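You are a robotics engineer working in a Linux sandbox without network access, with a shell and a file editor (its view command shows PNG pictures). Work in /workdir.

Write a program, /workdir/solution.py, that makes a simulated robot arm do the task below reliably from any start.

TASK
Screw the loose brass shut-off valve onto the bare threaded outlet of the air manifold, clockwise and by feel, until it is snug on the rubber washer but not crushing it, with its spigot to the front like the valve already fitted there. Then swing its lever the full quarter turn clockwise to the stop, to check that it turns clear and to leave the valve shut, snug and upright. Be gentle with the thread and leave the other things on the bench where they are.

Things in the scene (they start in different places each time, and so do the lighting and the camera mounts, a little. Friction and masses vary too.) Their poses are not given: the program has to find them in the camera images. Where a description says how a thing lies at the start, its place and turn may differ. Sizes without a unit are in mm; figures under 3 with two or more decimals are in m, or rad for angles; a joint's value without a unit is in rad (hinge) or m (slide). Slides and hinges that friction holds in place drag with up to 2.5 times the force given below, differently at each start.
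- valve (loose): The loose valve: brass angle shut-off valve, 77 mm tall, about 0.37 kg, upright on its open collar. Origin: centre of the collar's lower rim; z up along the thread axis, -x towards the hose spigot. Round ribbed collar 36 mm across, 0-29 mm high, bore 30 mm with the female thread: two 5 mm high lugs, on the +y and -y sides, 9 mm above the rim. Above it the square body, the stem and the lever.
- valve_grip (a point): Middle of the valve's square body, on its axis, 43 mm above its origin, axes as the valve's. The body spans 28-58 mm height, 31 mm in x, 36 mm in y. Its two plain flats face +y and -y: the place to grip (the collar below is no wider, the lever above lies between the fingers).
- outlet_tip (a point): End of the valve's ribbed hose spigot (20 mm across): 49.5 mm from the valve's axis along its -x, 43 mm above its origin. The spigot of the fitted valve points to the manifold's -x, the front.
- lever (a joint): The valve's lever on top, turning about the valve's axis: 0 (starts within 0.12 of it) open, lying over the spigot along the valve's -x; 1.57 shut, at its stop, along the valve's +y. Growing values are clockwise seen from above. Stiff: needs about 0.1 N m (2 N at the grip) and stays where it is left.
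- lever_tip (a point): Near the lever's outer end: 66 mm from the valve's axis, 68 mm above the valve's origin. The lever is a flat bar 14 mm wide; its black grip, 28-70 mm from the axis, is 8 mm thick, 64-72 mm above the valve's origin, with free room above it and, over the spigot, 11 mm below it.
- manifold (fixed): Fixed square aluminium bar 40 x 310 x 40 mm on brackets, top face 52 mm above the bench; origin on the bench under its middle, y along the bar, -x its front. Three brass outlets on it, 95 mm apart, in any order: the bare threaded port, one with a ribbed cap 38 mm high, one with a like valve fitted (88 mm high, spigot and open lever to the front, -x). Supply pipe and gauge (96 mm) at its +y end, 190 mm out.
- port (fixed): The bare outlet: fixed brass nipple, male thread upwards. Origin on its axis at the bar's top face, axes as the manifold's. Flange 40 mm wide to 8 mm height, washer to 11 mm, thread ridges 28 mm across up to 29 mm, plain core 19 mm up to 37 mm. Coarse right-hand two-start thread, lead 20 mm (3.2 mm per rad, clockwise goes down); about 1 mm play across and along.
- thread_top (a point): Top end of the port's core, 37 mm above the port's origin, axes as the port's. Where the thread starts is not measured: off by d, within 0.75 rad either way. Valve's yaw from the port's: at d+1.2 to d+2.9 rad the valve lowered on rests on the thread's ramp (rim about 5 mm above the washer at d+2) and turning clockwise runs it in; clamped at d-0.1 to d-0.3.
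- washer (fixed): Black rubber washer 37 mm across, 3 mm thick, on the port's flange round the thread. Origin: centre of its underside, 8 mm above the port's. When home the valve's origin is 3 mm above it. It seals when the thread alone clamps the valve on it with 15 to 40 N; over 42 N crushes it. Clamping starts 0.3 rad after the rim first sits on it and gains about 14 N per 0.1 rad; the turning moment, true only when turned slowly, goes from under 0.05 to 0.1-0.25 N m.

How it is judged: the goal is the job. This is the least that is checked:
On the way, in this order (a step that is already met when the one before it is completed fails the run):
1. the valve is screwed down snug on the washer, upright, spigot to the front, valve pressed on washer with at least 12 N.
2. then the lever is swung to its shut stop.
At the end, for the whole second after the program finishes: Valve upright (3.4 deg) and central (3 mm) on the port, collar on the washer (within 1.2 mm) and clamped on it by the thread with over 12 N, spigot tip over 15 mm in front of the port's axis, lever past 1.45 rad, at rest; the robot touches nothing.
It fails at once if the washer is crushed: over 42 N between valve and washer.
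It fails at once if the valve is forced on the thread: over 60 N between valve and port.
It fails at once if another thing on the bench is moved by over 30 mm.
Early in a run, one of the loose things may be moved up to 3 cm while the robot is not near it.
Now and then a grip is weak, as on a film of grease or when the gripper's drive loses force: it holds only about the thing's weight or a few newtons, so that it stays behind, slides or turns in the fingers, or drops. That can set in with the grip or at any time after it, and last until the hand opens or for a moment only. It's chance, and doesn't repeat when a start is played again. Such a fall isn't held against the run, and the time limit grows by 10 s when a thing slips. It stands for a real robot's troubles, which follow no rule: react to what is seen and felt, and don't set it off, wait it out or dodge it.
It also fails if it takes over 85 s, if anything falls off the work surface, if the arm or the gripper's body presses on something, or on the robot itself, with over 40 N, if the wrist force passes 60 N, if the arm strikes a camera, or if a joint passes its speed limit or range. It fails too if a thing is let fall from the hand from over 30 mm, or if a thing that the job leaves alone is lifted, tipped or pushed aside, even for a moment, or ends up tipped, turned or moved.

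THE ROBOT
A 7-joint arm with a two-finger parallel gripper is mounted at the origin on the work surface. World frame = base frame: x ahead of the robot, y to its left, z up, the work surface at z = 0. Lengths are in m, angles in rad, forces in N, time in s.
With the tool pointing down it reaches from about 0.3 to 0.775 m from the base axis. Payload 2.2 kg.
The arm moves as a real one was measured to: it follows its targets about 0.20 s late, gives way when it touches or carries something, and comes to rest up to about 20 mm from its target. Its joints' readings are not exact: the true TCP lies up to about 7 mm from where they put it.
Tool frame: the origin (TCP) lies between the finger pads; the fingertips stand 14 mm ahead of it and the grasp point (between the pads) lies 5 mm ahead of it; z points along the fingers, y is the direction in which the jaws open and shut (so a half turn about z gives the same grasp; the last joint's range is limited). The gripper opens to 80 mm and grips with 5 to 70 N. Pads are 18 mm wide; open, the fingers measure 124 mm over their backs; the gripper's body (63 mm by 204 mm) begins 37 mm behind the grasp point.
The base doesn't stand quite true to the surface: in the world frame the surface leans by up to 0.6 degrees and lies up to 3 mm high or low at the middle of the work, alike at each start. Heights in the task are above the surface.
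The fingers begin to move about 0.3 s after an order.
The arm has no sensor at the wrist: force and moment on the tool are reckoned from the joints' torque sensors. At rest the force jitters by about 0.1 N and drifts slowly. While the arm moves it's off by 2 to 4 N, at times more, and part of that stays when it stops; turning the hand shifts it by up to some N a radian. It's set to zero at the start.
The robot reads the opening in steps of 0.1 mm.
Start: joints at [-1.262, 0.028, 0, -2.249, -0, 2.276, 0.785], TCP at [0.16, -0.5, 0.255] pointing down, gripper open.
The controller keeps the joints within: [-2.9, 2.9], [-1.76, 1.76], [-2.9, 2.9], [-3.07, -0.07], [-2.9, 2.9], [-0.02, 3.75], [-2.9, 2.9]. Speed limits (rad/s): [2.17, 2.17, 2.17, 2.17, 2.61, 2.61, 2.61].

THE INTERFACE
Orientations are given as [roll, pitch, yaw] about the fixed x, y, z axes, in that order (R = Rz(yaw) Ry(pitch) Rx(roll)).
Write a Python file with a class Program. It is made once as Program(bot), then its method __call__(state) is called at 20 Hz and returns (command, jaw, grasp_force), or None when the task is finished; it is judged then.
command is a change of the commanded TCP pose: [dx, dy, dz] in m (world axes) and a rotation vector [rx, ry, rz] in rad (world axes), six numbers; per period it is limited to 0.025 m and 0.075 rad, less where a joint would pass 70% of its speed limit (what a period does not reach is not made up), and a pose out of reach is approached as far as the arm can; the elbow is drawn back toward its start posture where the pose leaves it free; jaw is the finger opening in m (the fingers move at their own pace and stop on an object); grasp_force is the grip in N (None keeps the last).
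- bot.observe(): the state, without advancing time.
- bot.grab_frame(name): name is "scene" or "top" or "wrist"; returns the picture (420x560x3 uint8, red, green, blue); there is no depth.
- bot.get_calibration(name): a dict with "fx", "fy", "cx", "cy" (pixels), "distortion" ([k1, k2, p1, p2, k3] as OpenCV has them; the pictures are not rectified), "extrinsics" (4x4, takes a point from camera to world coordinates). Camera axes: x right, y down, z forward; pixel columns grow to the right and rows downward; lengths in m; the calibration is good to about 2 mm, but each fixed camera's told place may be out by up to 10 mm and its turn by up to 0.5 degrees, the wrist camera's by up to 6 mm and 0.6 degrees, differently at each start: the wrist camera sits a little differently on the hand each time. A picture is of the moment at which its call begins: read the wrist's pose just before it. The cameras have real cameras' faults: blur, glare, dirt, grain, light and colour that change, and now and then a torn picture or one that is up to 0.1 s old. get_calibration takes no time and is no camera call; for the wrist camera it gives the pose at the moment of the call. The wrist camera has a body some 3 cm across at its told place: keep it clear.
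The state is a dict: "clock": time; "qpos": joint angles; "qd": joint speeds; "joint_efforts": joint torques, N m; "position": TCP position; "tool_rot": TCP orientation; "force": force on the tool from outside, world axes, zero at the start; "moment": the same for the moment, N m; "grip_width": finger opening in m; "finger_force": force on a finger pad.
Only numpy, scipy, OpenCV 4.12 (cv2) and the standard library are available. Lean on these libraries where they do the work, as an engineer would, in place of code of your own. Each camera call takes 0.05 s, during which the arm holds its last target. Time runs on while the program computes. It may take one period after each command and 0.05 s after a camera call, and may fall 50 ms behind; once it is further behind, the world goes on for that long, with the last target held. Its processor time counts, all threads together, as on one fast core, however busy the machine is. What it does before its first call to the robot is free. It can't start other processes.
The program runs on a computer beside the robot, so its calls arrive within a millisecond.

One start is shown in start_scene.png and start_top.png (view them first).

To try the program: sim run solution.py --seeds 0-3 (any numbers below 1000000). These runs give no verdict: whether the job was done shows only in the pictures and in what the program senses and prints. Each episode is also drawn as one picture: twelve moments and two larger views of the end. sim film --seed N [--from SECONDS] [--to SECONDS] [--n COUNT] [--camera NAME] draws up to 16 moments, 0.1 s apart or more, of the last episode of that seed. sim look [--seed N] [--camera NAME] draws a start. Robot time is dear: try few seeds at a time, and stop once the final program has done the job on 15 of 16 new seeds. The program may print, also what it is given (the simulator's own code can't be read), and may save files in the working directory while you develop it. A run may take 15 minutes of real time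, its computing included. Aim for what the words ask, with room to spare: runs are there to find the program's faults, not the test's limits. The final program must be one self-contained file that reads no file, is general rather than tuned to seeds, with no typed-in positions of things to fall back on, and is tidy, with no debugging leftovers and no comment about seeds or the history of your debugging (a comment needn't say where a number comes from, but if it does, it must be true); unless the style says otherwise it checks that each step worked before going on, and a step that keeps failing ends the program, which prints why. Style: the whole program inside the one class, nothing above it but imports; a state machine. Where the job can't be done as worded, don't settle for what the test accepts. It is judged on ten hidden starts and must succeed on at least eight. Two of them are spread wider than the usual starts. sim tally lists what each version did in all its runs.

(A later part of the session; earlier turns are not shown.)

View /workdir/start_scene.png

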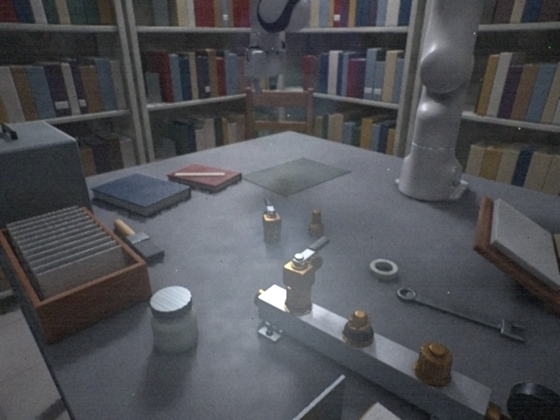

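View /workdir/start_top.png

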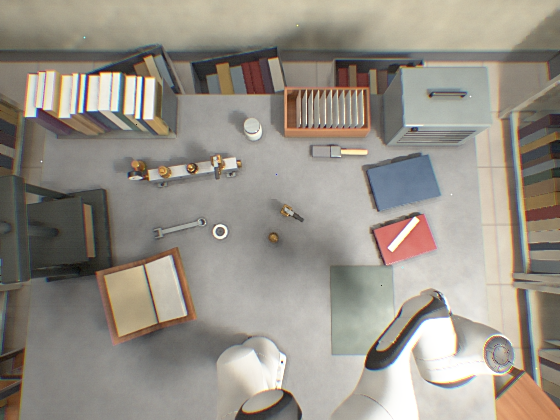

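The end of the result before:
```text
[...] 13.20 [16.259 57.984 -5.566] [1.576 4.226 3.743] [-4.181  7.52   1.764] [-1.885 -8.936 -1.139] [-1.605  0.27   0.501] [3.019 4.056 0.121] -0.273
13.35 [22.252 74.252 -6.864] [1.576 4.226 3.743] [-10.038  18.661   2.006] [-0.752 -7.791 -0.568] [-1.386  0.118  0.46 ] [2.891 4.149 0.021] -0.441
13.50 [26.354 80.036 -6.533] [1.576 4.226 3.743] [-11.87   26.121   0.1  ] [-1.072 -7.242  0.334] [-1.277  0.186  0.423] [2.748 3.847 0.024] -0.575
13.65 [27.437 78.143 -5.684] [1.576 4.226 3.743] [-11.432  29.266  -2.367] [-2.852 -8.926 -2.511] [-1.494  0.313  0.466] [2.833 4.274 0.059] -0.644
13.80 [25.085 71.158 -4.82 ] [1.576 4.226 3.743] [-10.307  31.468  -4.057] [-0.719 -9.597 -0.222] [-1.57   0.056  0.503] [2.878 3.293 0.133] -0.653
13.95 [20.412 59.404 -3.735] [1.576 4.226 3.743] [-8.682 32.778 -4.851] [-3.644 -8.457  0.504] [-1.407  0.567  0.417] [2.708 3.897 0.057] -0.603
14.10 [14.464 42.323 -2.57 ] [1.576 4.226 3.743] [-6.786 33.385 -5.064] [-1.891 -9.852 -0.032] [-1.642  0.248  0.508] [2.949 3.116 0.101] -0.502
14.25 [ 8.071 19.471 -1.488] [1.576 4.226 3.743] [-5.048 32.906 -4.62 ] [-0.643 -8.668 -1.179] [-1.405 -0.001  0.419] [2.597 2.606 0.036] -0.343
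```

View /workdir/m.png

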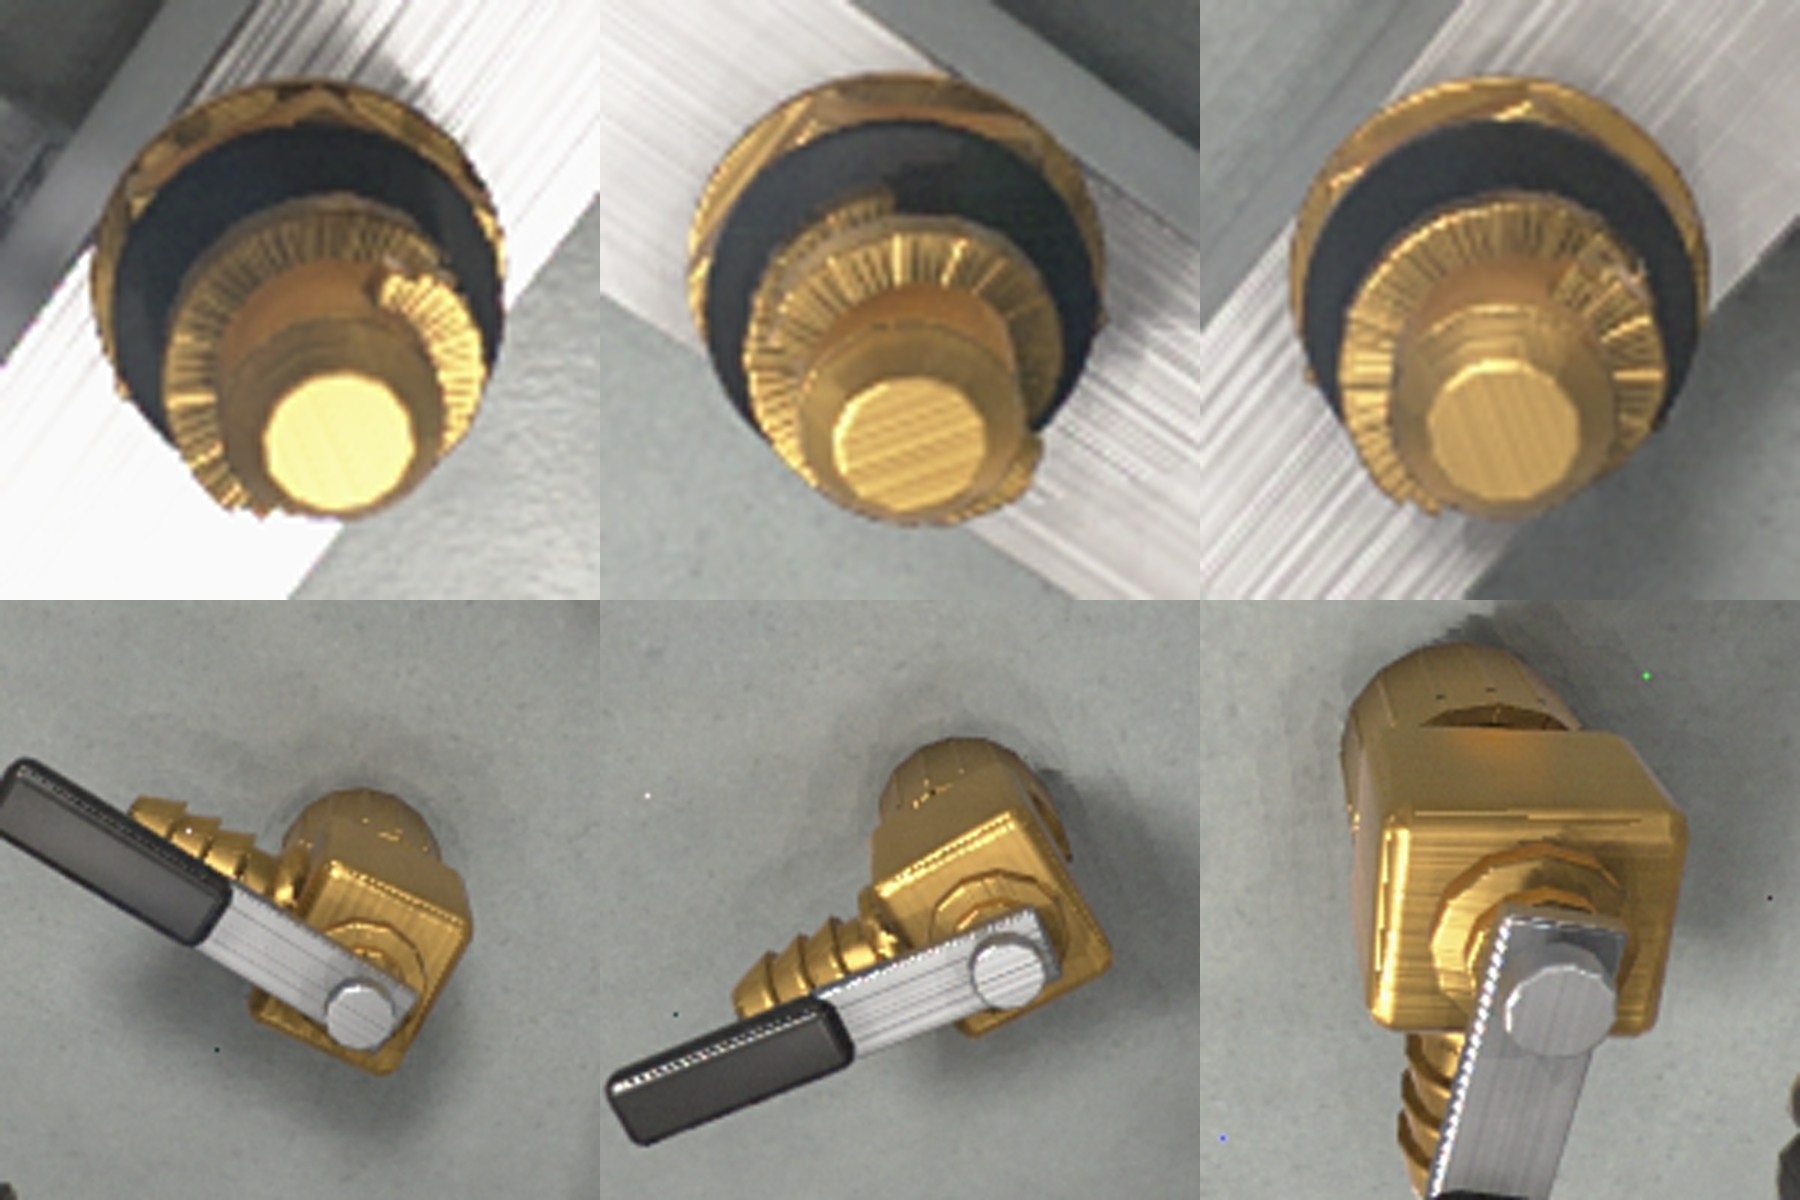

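```bash
cd /workdir; cat > v3.py <<'E'
import pickle,numpy as np,cv2,sys
from scipy.spatial.transform import Rotation as Ro
np.set_printoptions(precision=4,suppress=True,linewidth=220)
for f in sys.argv[1:]:
  sh,log=pickle.load(open(f,'rb'))
  R=Ro.from_euler('xyz',[l[0]['tool_rot'] for l in log])
  F=R.inv().apply([l[0]['force'] for l in log]); M=R.inv().apply([l[0]['moment'] for l in log])
  A=np.c_[F,np.ones(len(F))]
  X=np.linalg.lstsq(A,M,rcond=None)[0]; print(X.T); r=M-A@X; print(r.std(0),np.diff(r,axis=0).std(0)/1.41, F.std(0))
  for i in range(0,len(F),12): print('%.2f'%log[i][0]['clock'],F[i],r[i],log[i][0]['qd'][6].round(2))
E
python3 v3.py data/p0_0.pkl data/p1_1.pkl
```

```text
[[-0.0009 -0.0286  0.0224  0.0191]
 [ 0.0229 -0.0001 -0.0777  0.0032]
 [-0.0237  0.0778 -0.0003 -0.0035]]
[0.0216 0.0178 0.0166] [0.0059 0.0075 0.0072] [2.7544 1.9123 0.8463]
0.00 [0. 0. 0.] [-0.0115 -0.004   0.0013] 0.0
0.75 [-1.3043 -0.3449  1.9416] [-0.0557  0.0604 -0.0083] -0.14
1.35 [-0.7552 -1.734   0.7479] [-0.0008  0.029   0.0004] -0.22
1.95 [ 0.7848 -4.2342  0.2875] [0.0138 0.0348 0.0323] -0.16
2.55 [ 2.4027 -5.324  -0.4478] [0.0353 0.026  0.0246] -0.08
3.15 [ 0.9894 -5.9452 -0.2785] [-0.0114 -0.0163 -0.0192] -0.0
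3.80 [ 1.6454 -6.9655  1.2042] [-0.0207 -0.015  -0.0138] -0.0
4.40 [ 2.3884 -3.4004  0.0336] [-0.0367 -0.0043 -0.0334] 0.36
5.00 [-0.0488 -4.2682 -0.0076] [ 0.027  -0.0076 -0.0058] 0.47
5.60 [-1.6018 -6.6076  0.6227] [ 0.0134 -0.0128  0.0284] 0.24
6.20 [-0.2535 -5.3311  0.4681] [-0.016  -0.0098 -0.0113] 0.0
6.85 [ 0.3501 -5.8565  0.3879] [-0.0187 -0.0107 -0.0028] 0.0
7.45 [ 1.0032 -6.5535  0.5961] [-0.006  -0.0266  0.0004] -0.84
8.05 [ 3.9657 -6.0924 -0.2346] [-0.0021  0.0053  0.0092] -1.1
8.65 [ 5.6782 -3.185  -0.0047] [ 0.0024 -0.0009 -0.012 ] -0.55
9.25 [ 6.0052 -2.7148 -0.4857] [ 0.0032 -0.0027  0.0017] -0.01
9.90 [ 6.378  -3.2533 -0.5636] [-0.0067  0.0029  0.0029] -0.0
10.50 [ 8.9651 -1.8676 -0.8619] [-0.0065 -0.003  -0.002 ] 0.49
11.10 [ 5.336  -5.25    2.0083] [-0.0062 -0.0072 -0.0046] 0.9
11.70 [ 2.4171 -5.5952  0.8426] [-0.0104  0.0062 -0.0104] 1.1
12.30 [ 1.5926 -3.8201 -2.3001] [ 0.0052 -0.0001  0.0071] 1.1
12.90 [-0.158  -4.2075  1.3916] [-0.0008 -0.01    0.0128] 0.89
13.50 [-2.0166 -1.1569 -1.6698] [ 0.0164 -0.0161  0.0004] 0.49
14.10 [-1.7625  0.1233  0.8978] [ 0.0256 -0.022   0.0035] 0.02
14.70 [-1.9329 -0.0423  0.8295] [ 0.0203 -0.0202  0.0084] -0.0
[[ 0.003  -0.1686 -0.0449  0.0418]
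 [ 0.1708  0.0016 -0.0129 -0.0116]
 [ 0.0499  0.0129  0.0006 -0.003 ]]
[0.029  0.0226 0.0182] [0.0113 0.0117 0.0073] [3.023  3.1375 0.9363]
0.00 [0. 0. 0.] [-0.0411  0.014   0.0061] 0.0
0.70 [-0.1216  1.9311  1.8001] [ 0.0308 -0.0042 -0.0212] 0.0
1.30 [-3.1667  2.2906  0.5653] [ 0.0116  0.0106 -0.0025] -0.0
1.90 [-3.546   3.9186  0.8477] [-0.0626 -0.0472 -0.0105] 0.09
2.50 [-5.0997  1.9346  2.4211] [-0.0534 -0.0342 -0.0164] 0.04
3.10 [-4.0384  1.3779  1.8222] [-0.0204  0.0015 -0.0009] 0.0
3.75 [-5.6062  2.2739  2.0846] [-0.0038  0.0217 -0.0183] 1.16
4.35 [-0.7403  3.0316  3.5295] [0.0492 0.0304 0.0123] 1.23
4.95 [-1.7293  1.0323  2.7323] [0.0449 0.0142 0.0166] 0.03
5.55 [-0.869   0.6737  1.076 ] [ 0.0083 -0.0205  0.0044] 0.0
6.15 [-1.4165  0.0528  1.9831] [ 0.0034 -0.0136  0.0059] -0.0
6.80 [-2.5863  1.2428  1.7067] [ 0.0079 -0.0068  0.018 ] -0.04
7.40 [-1.5841  2.5298  0.7977] [-0.0162  0.0192  0.0166] -1.33
8.00 [-7.0126  1.1777 -0.0128] [-0.0132  0.0135  0.0028] -1.16
8.60 [-7.2669  1.3745  1.0504] [-0.027   0.0158  0.0007] -0.04
9.20 [-8.4279  1.6119 -0.1264] [0.0256 0.0103 0.0021] -0.03
9.85 [-7.7107  2.7167 -0.1437] [ 0.0132  0.0061 -0.0045] -0.03
10.45 [-7.3403 -2.0822  1.5562] [-0.0093  0.0074  0.0054] -1.35
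11.05 [-8.6782 -4.3156  1.0633] [ 0.0313 -0.0038 -0.0207] -1.17
11.65 [-6.9685 -5.408   0.6235] [ 0.0142 -0.0204 -0.0138] -0.05
12.25 [-6.4201 -5.604   1.0551] [ 0.0092  0.0181 -0.012 ] -0.03
12.90 [-7.1293 -4.1597  0.5477] [-0.0065 -0.0055 -0.0107] -0.02
13.50 [-6.1391 -3.9971 -0.2204] [-0.006  -0.0315 -0.0311] -0.58
14.10 [-8.2018 -5.7748  0.1606] [-0.0779  0.0138  0.0317] -0.5
14.70 [-7.9132 -6.058   1.9899] [-0.0285 -0.0072  0.0148] -0.0
15.30 [-9.1068 -5.8854  0.7916] [0.0342 0.0044 0.0001] -0.02
15.95 [-8.6734 -4.9125  0.2662] [ 0.0422 -0.0227  0.0016] 1.31
16.55 [-7.2649 -0.8665  1.1184] [ 0.0082 -0.0342  0.0196] 0.2
17.15 [-9.0679 -1.9129  0.3347] [ 0.0078 -0.0159  0.0011] 0.07
17.80 [-8.6657 -1.4964  0.1207] [-0.0045 -0.0108 -0.0176] 0.93
18.40 [-6.1787  2.4928  1.524 ] [ 0.0165 -0.0027  0.0104] 0.82
19.00 [-5.5967  3.3136  1.7887] [ 0.0197  0.0046 -0.0026] 0.01
19.60 [-4.9269  0.493   1.1549] [-0.0041  0.0008 -0.0056] -0.0
20.20 [-5.7178  0.6281  0.0948] [-0.0019 -0.0124  0.0034] -0.0
```

```bash
cd /workdir; cat > v4.py <<'E'
import pickle,numpy as np,cv2,sys
from scipy.spatial.transform import Rotation as Ro
rows=[]
for f,i,g in (('data/p1_1.pkl',6,1.3),('data/p0_0.pkl',2,5)):
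    sh,log=pickle.load(open(f,'rb')); n,st,c,im=sh[i]
    T=np.eye(4);T[:3,:3]=Ro.from_euler('xyz',st['tool_rot']).as_matrix();T[:3,3]=st['position']
    E=np.linalg.inv(c['extrinsics'])@T; print(np.linalg.inv(E).round(4), st['grip_width'])
    K=np.array([[c['fx'],0,c['cx']],[0,c['fy'],c['cy']],[0,0,1]])
    S=6
    big=cv2.resize(np.clip(im[...,::-1]*float(g),0,255).astype(np.uint8),None,fx=S,fy=S,interpolation=cv2.INTER_CUBIC)
    for s in (-1,1):
        P=np.array([[x,s*y,z] for x in(-.009,.009) for y in(.0402,.05) for z in(-.004,.014)])
        uv=cv2.projectPoints(P,cv2.Rodrigues(E[:3,:3])[0],E[:3,3],K,c['distortion'])[0][:,0]
        uv=((uv+.5)*S).astype(int)
        for a in range(8):
            for b in (1,2,4):
                if not a&b: cv2.line(big,tuple(uv[a]),tuple(uv[a|b]),(0,0,255),1)
    rows.append(np.hstack([big[300*S:,90*S:220*S],big[300*S:,400*S:530*S]]))
cv2.imwrite('m.png',np.vstack(rows))
E
python3 v4.py
```

View /workdir/m.png

```text
[[-1.100e-03 -9.463e-01 -3.231e-01  6.810e-02]
 [ 1.000e+00 -1.200e-03  1.000e-04 -6.500e-03]
 [-4.000e-04 -3.231e-01  9.463e-01 -7.780e-02]
 [ 0.000e+00  0.000e+00  0.000e+00  1.000e+00]] 0.079968
[[-1.100e-03 -9.463e-01 -3.232e-01  6.820e-02]
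 [ 1.000e+00 -1.200e-03  1.000e-04 -6.400e-03]
 [-5.000e-04 -3.232e-01  9.463e-01 -7.780e-02]
 [ 0.000e+00  0.000e+00  0.000e+00  1.000e+00]] 0.080512
```

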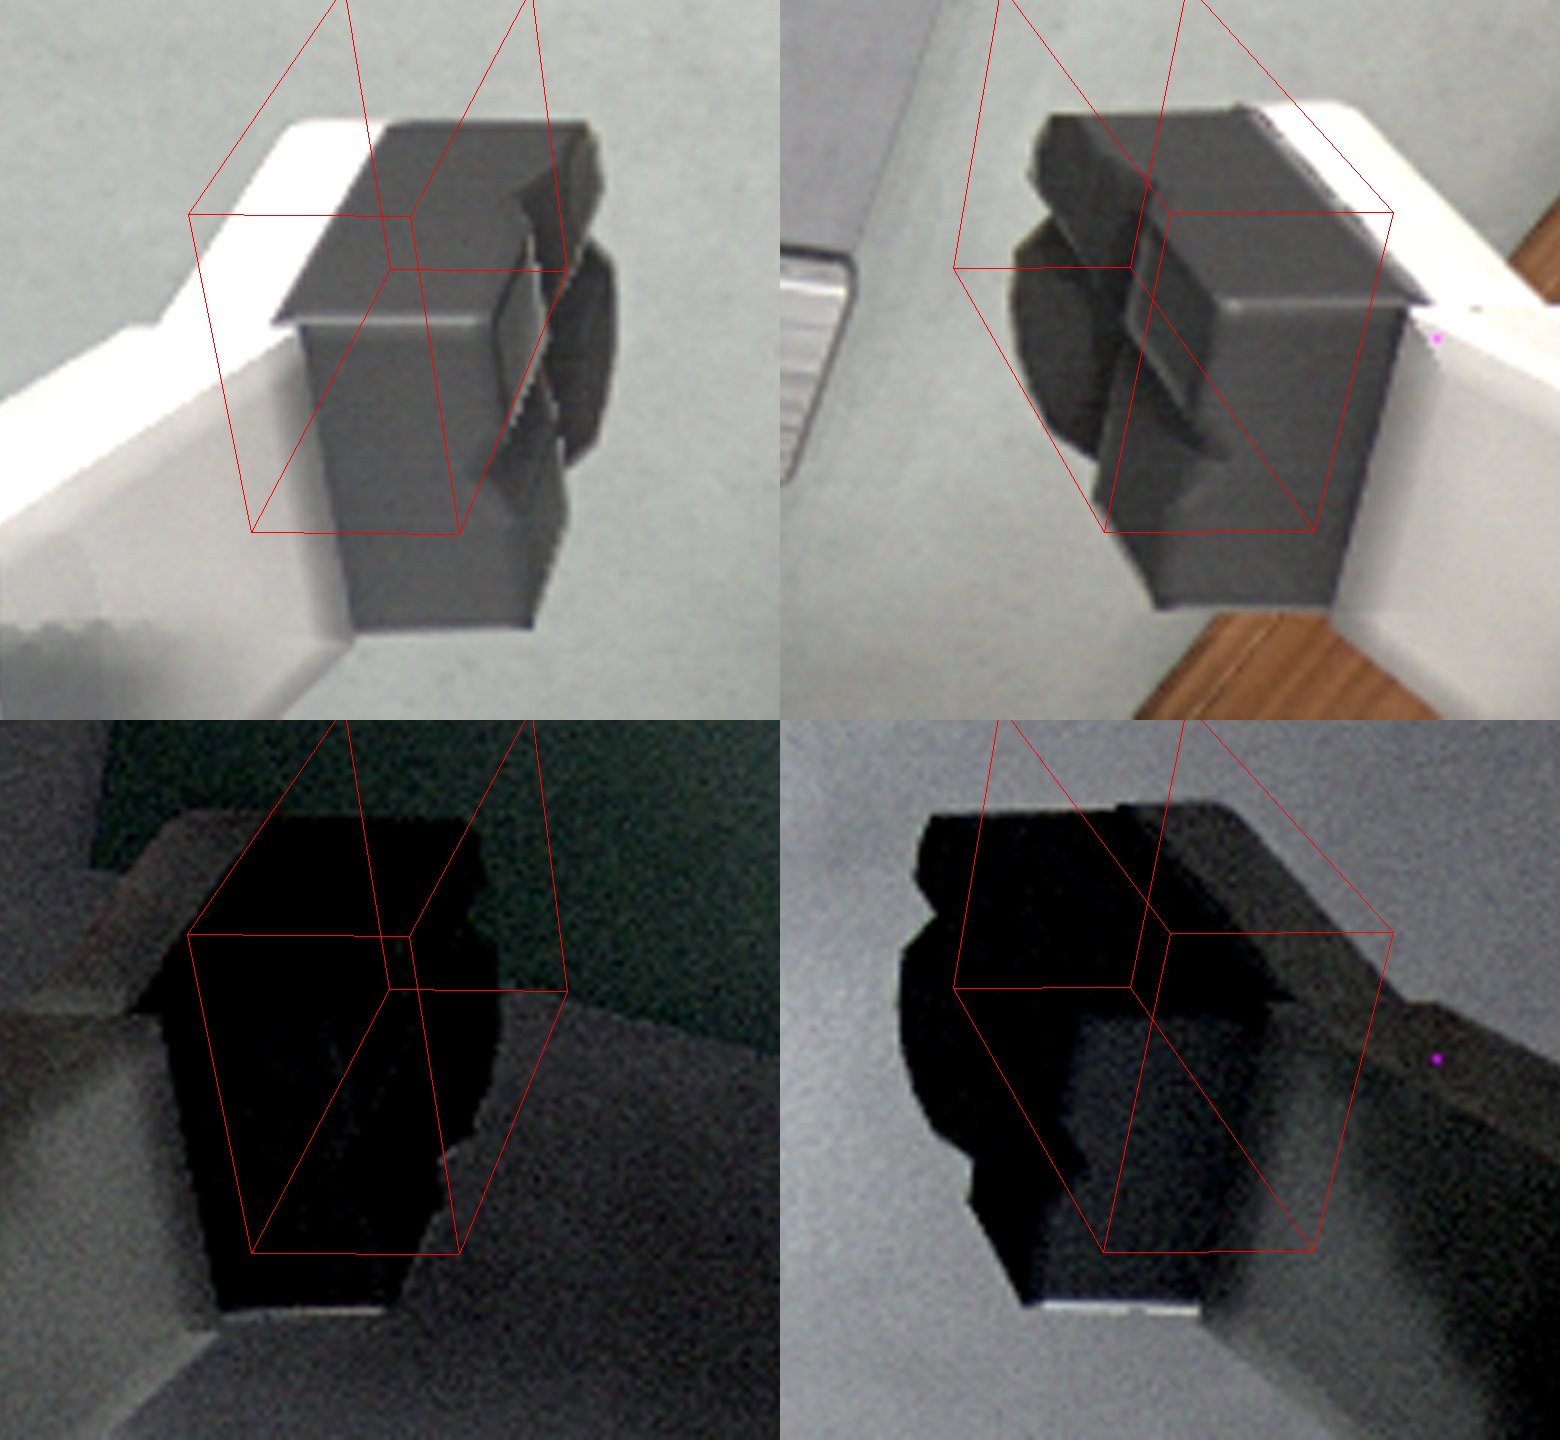

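```bash
cd /workdir; cat > reg.py <<'E'
# registers the free still pictures to one start whose calibration is known (offline test data only)
import cv2,numpy as np,pickle,subprocess,os
sh,_=pickle.load(open('data/p1_1.pkl','rb'))
cal={s[0]:s[2] for s in sh[:2]}; ref={s[0]:s[3] for s in sh[:2]}
sift=cv2.SIFT_create(); cl=cv2.createCLAHE(2,(4,4)); out=[]
def kp(im): return sift.detectAndCompute(cl.apply(cv2.GaussianBlur(cv2.cvtColor(im,cv2.COLOR_RGB2GRAY),(0,0),.7)),None)
for s in range(60):
    d={}
    for c in ('top','scene'):
        f=f'looks/{c}_{s}.png'
        if not os.path.exists(f): os.rename(subprocess.check_output(['sim','look','--seed',str(s),'--camera',c]).split()[1].decode(),f)
        im=cv2.imread(f)[...,::-1].copy(); k0,d0=kp(ref[c]); k1,d1=kp(im)
        m=[a for a,b in cv2.BFMatcher().knnMatch(d1,d0,k=2) if a.distance<.8*b.distance]
        A,inl=cv2.estimateAffinePartial2D(np.float32([k1[a.queryIdx].pt for a in m]),np.float32([k0[a.trainIdx].pt for a in m]),ransacReprojThreshold=3)
        d[c]=(cv2.warpAffine(im,A,(560,420),borderMode=cv2.BORDER_REPLICATE),cal[c])
    out.append(d)
pickle.dump(out,open('looks/reg.pkl','wb'))
E
time python3 reg.py
cat > vis.py <<'E'
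import cv2
import numpy as np
from scipy.optimize import least_squares
from scipy.spatial.transform import Rotation
class V:
    PITCH = 0.095
    @staticmethod
    def make_view(image, cal):
        rgb = image.astype(np.float32)
        rgb /= np.maximum(np.median(rgb[120:330:3, 100:460:3].reshape(-1, 3), axis=0), 4.0)
        r, g, b = cv2.split(cv2.GaussianBlur(rgb, (0, 0), 0.8))
        yellow = (g - b) / (g + b + 0.1) - 1.5 * np.maximum(np.abs(r - g) / (r + g + 0.1) - 0.13, 0) - np.maximum(g-r,0)/(r+g+.1)
        grey = (r + g + b) / 3
        brass = np.clip((yellow - 0.03) / 0.17, 0, 1)
        return {"K": np.array([[cal["fx"], 0, cal["cx"]], [0, cal["fy"], cal["cy"]], [0, 0, 1]]),
                "dist": np.asarray(cal["distortion"], float), "camera": np.asarray(cal["extrinsics"], float),
                "brass": brass, "grey":grey}
    @staticmethod
    def project(view, points):
        E=view['camera']; p=(points-E[:3,3])@E[:3,:3]
        x,y=(p[:,:2]/np.maximum(p[:,2:],0.01)).T
        r2=np.minimum(x*x+y*y,1.5); k1,k2,p1,p2,k3=view['dist']; s=1+r2*(k1+r2*(k2+r2*k3)); K=view['K']
        return np.c_[K[0,0]*(x*s+2*p1*x*y+p2*(r2+2*x*x))+K[0,2],K[1,1]*(y*s+2*p2*x*y+p1*(r2+2*y*y))+K[1,2]]
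    def coarse(self, views):
        cell=0.005
        xs,ys=np.meshgrid(np.arange(0.25,0.85,cell),np.arange(-0.55,0.55,cell),indexing='ij')
        def blobs(z):
            maps=[]
            for v in views:
                uv=self.project(v,np.c_[xs.ravel(),ys.ravel(),np.full(xs.size,z)]).astype(np.float32).reshape(*xs.shape,2)
                o=cv2.remap(v['brass'],uv,None,cv2.INTER_LINEAR)
                d=cv2.GaussianBlur(o,(0,0),2.0)-cv2.GaussianBlur(o,(0,0),6.0)
                maps.append(np.sqrt(cv2.GaussianBlur(cv2.dilate(np.maximum(d,0),np.ones((3,3))),(0,0),1.5)+0.004))
            return np.prod(maps,axis=0)**(2/len(maps))
        low,bar,high=blobs(0.02),blobs(0.045),blobs(0.072)
        best=(-1,)
        def at(m,o): return cv2.warpAffine(m,np.array([[1,0,-o[1]/cell],[0,1,-o[0]/cell]]),m.shape[::-1])
        for yaw in np.arange(-0.9,0.91,0.04):
            u=np.array([-np.sin(yaw),np.cos(yaw)]); f=np.array([np.cos(yaw),np.sin(yaw)])
            s=sum(np.sqrt(at(high,k*self.PITCH*u)) for k in (-1,0,1))+0.5*np.sqrt(at(bar,0.162*u))+0.5*np.sqrt(at(bar,-0.16*u))+0.5*np.sqrt(at(low,0.19*u+0.055*f))
            i=np.unravel_index(s.argmax(),s.shape)
            if s[i]>best[0]: best=(s[i],np.array([xs[i],ys[i]]),yaw)
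        _,c,yaw=best
        along=-(xs-c[0])*np.sin(yaw)+(ys-c[1])*np.cos(yaw); across=(xs-c[0])*np.cos(yaw)+(ys-c[1])*np.sin(yaw)
        s=np.sqrt(low*bar)+bar
        s[((abs(across)<0.04)&(along>-0.18)&(along<0.23))|(np.hypot(along-0.19,across-0.055)<0.05)]=0
        cand=[]
        for k in range(3):
            i=np.unravel_index(s.argmax(),s.shape); cand.append((xs[i],ys[i],s[i])); s[np.hypot(xs-xs[i],ys-ys[i])<0.05]=0
        return best,cand
if __name__=='__main__':
    import pickle,time
    D=pickle.load(open('looks/reg.pkl','rb')); v=V(); ims=[]
    for s,d in enumerate(D):
        t=time.time(); vs=[v.make_view(*d[c]) for c in ('top','scene')]; b,c=v.coarse(vs)
        im=d['top'][0][...,::-1].copy(); u=np.array([-np.sin(b[2]),np.cos(b[2])])
        for k in(-1,0,1): cv2.circle(im,tuple(v.project(vs[0],np.r_[b[1]+k*.095*u,.072][None])[0].astype(int)),8,(0,0,255))
        for k,q in enumerate(c): cv2.circle(im,tuple(v.project(vs[0],np.r_[q[:2],.04][None])[0].astype(int)),12-3*k,[(0,200,0),(255,0,0),(0,0,0)][k])
        im=im[110:280,110:410].copy(); cv2.putText(im,str(s),(2,14),0,.5,(0,0,255)); ims.append(im)
        print(s,'%.2f'%b[0],b[1].round(2),round(b[2],2),np.round(c,2).ravel(),'%.2f'%(time.time()-t))
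    cv2.imwrite('m.png',np.vstack([np.hstack(ims[i:i+6]) for i in range(0,60,6)]))
E
python3 vis.py
```

View /workdir/m.png

```text
0 2.16 [0.58 0.11] -0.26 [ 0.55 -0.14  0.64  0.42 -0.05  0.36  0.69 -0.28  0.3 ] 0.17
1 1.82 [0.61 0.2 ] 0.1 [ 0.54 -0.25  0.55  0.73 -0.27  0.47  0.38  0.01  0.44] 0.17
2 2.49 [0.55 0.12] -0.18 [ 0.41 -0.05  0.85  0.5  -0.19  0.82  0.79 -0.12  0.57] 0.20
3 2.07 [0.6 0.2] 0.06 [ 0.45 -0.03  0.89  0.55 -0.31  0.85  0.72 -0.33  0.38] 0.20
4 2.72 [0.7  0.01] -0.18 [ 0.44  0.01  0.97  0.6  -0.35  0.67  0.71 -0.34  0.38] 0.19
5 2.22 [0.56 0.11] -0.06 [ 0.45 -0.34  0.87  0.43 -0.02  0.53  0.79 -0.12  0.43] 0.22
6 2.54 [0.61 0.02] -0.06 [ 0.39 -0.01  0.83  0.51 -0.19  0.73  0.79 -0.12  0.39] 0.21
7 2.22 [0.51 0.26] -0.1 [ 0.45 -0.03  0.97  0.45 -0.38  0.66  0.71 -0.35  0.47] 0.19
8 1.38 [0.53 0.08] 0.18 [ 0.48 -0.35  0.66  0.4  -0.03  0.39  0.68 -0.33  0.35] 0.21
9 2.05 [0.65 0.1 ] 0.14 [ 0.58 -0.16  0.64  0.44 -0.02  0.61  0.79 -0.14  0.37] 0.22
10 2.73 [0.64 0.09] -0.14 [ 0.41 -0.03  0.74  0.53 -0.19  0.69  0.71 -0.29  0.44] 0.17
11 2.42 [ 0.67 -0.01] -0.22 [ 0.43 -0.06  0.47  0.43 -0.36  0.31  0.62 -0.19  0.31] 0.15
12 2.48 [0.54 0.24] -0.14 [ 0.61 -0.19  0.57  0.4  -0.03  0.52  0.51  0.35  0.37] 0.15
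13 1.59 [0.68 0.09] -0.1 [ 0.43 -0.19  0.52  0.43 -0.02  0.49  0.71 -0.29  0.4 ] 0.15
14 2.02 [0.66 0.11] 0.18 [ 0.56 -0.29  0.64  0.45 -0.01  0.57  0.83 -0.11  0.35] 0.20
15 2.26 [0.55 0.05] -0.18 [ 0.43 -0.01  0.79  0.46 -0.14  0.44  0.71 -0.27  0.24] 0.20
16 1.90 [0.56 0.14] -0.06 [ 0.46 -0.04  0.72  0.68 -0.26  0.12  0.28  0.38  0.1 ] 0.19
17 2.35 [0.63 0.07] -0.06 [ 0.44  0.03  0.8   0.43 -0.14  0.71  0.68 -0.31  0.32] 0.17
18 1.83 [0.55 0.16] -0.14 [ 0.41 -0.01  0.91  0.42 -0.25  0.68  0.7  -0.32  0.39] 0.16
19 2.17 [0.63 0.05] -0.18 [ 0.41 -0.05  0.66  0.43 -0.22  0.46  0.7  -0.26  0.38] 0.16
20 2.13 [0.65 0.04] 0.02 [ 0.6  -0.18  0.77  0.41 -0.06  0.71  0.72 -0.31  0.3 ] 0.18
21 2.17 [0.6 0.2] -0.22 [ 0.42 -0.05  0.74  0.5  -0.22  0.62  0.7  -0.28  0.24] 0.17
22 2.61 [0.66 0.02] 0.06 [ 0.45 -0.04  0.94  0.46 -0.27  0.61  0.69 -0.31  0.36] 0.18
23 2.58 [0.66 0.06] -0.18 [ 0.44 -0.04  0.92  0.53 -0.14  0.49  0.81 -0.1   0.34] 0.18
24 2.00 [0.67 0.13] -0.02 [ 0.43 -0.01  0.84  0.61 -0.16  0.79  0.73 -0.29  0.52] 0.18
25 2.54 [0.62 0.14] -0.06 [ 0.39 -0.07  0.93  0.59 -0.24  0.54  0.79 -0.11  0.28] 0.16
26 2.24 [0.65 0.13] 0.1 [ 0.45 -0.06  0.83  0.53 -0.13  0.48  0.69 -0.28  0.41] 0.15
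27 2.48 [0.64 0.14] -0.1 [ 0.44 -0.02  0.97  0.36 -0.28  0.8   0.67 -0.3   0.36] 0.20
28 2.50 [0.66 0.02] -0.22 [ 0.46 -0.04  0.95  0.52 -0.32  0.72  0.8  -0.11  0.37] 0.20
29 2.25 [0.53 0.06] -0.22 [ 0.42 -0.03  0.83  0.41 -0.22  0.67  0.78 -0.11  0.41] 0.20
30 2.42 [0.62 0.09] 0.06 [ 0.42 -0.03  0.81  0.57 -0.22  0.52  0.67 -0.31  0.31] 0.19
31 2.27 [0.58 0.1 ] 0.02 [ 0.48 -0.16  0.69  0.46 -0.02  0.53  0.67 -0.25  0.42] 0.18
32 1.96 [ 0.67 -0.01] -0.1 [ 0.39 -0.06  0.56  0.34 -0.35  0.56  0.8  -0.11  0.31] 0.19
33 2.48 [0.69 0.06] -0.14 [ 0.45 -0.01  0.97  0.61 -0.16  0.63  0.74 -0.31  0.39] 0.19
34 2.72 [0.49 0.06] 0.1 [ 0.39 -0.01  0.89  0.47 -0.26  0.65  0.27  0.25  0.4 ] 0.19
35 1.84 [0.62 0.17] 0.22 [ 0.41 -0.04  0.77  0.51 -0.25  0.71  0.73 -0.28  0.36] 0.19
36 2.34 [0.58 0.01] -0.02 [ 0.43 -0.01  0.64  0.5  -0.2   0.56  0.78 -0.13  0.27] 0.19
37 2.23 [0.64 0.07] 0.1 [ 0.47  0.01  0.7   0.47 -0.15  0.66  0.79 -0.11  0.57] 0.20
38 2.13 [0.6  0.11] 0.1 [ 0.4  -0.    0.73  0.42 -0.22  0.51  0.68 -0.3   0.28] 0.18
39 1.85 [0.62 0.15] -0.06 [ 0.41 -0.02  0.37  0.78 -0.11  0.24  0.83 -0.11  0.18] 0.16
40 2.28 [0.68 0.03] -0.22 [ 0.39 -0.04  0.73  0.5  -0.18  0.61  0.7  -0.31  0.34] 0.22
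41 2.34 [0.66 0.12] 0.18 [ 0.43  0.02  0.77  0.57 -0.13  0.64  0.69 -0.27  0.32] 0.20
42 2.12 [0.6  0.18] 0.1 [ 0.56 -0.22  0.59  0.41 -0.05  0.46  0.68 -0.28  0.42] 0.19
43 1.89 [0.69 0.15] 0.14 [ 0.5  -0.15  0.59  0.38  0.02  0.57  0.65 -0.32  0.39] 0.21
44 1.16 [0.63 0.08] 0.22 [ 0.49 -0.05  0.68  0.48 -0.15  0.45  0.66 -0.27  0.33] 0.18
45 2.63 [0.52 0.18] 0.14 [ 0.44 -0.02  0.75  0.42 -0.2   0.75  0.71 -0.27  0.36] 0.19
46 2.82 [0.69 0.01] 0.06 [ 0.46 -0.02  0.99  0.38 -0.32  0.57  0.78 -0.17  0.41] 0.22
47 2.60 [0.57 0.02] -0.18 [ 0.39 -0.04  0.79  0.52 -0.19  0.7   0.67 -0.28  0.43] 0.18
48 2.12 [0.61 0.01] 0.1 [ 0.37 -0.03  0.82  0.57 -0.34  0.81  0.71 -0.25  0.37] 0.19
49 2.71 [0.55 0.02] 0.06 [ 0.45 -0.06  0.92  0.47 -0.36  0.7   0.71 -0.3   0.4 ] 0.20
50 2.39 [0.6  0.15] 0.18 [ 0.4  -0.05  0.94  0.42 -0.27  0.59  0.67 -0.28  0.38] 0.19
51 1.90 [0.65 0.09] -0.1 [ 0.38 -0.05  0.75  0.32 -0.35  0.72  0.67 -0.27  0.47] 0.21
52 2.53 [0.54 0.19] -0.22 [ 0.41  0.    0.85  0.4  -0.25  0.7   0.79 -0.12  0.37] 0.21
53 2.50 [0.54 0.08] 0.22 [ 0.39 -0.05  0.8   0.5  -0.26  0.59  0.79 -0.11  0.31] 0.18
54 2.21 [ 0.66 -0.  ] 0.06 [ 0.37 -0.06  0.78  0.55 -0.21  0.69  0.7  -0.34  0.4 ] 0.20
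55 2.62 [0.62 0.06] -0.14 [ 0.46 -0.01  0.81  0.48 -0.17  0.71  0.72 -0.29  0.38] 0.19
56 2.09 [0.64 0.07] 0.1 [ 0.45 -0.19  0.5   0.42 -0.05  0.48  0.79 -0.11  0.31] 0.17
57 2.23 [0.69 0.  ] -0.06 [ 0.39 -0.04  0.79  0.51 -0.19  0.69  0.6  -0.23  0.49] 0.18
58 2.39 [0.66 0.09] -0.1 [ 0.42  0.02  0.9   0.63 -0.23  0.58  0.72 -0.27  0.42] 0.19
59 1.95 [0.59 0.19] -0.02 [ 0.56 -0.18  0.65  0.47 -0.03  0.58  0.68 -0.27  0.43] 0.19

real	11m35.213s
user	0m51.427s
sys	0m35.165s
```

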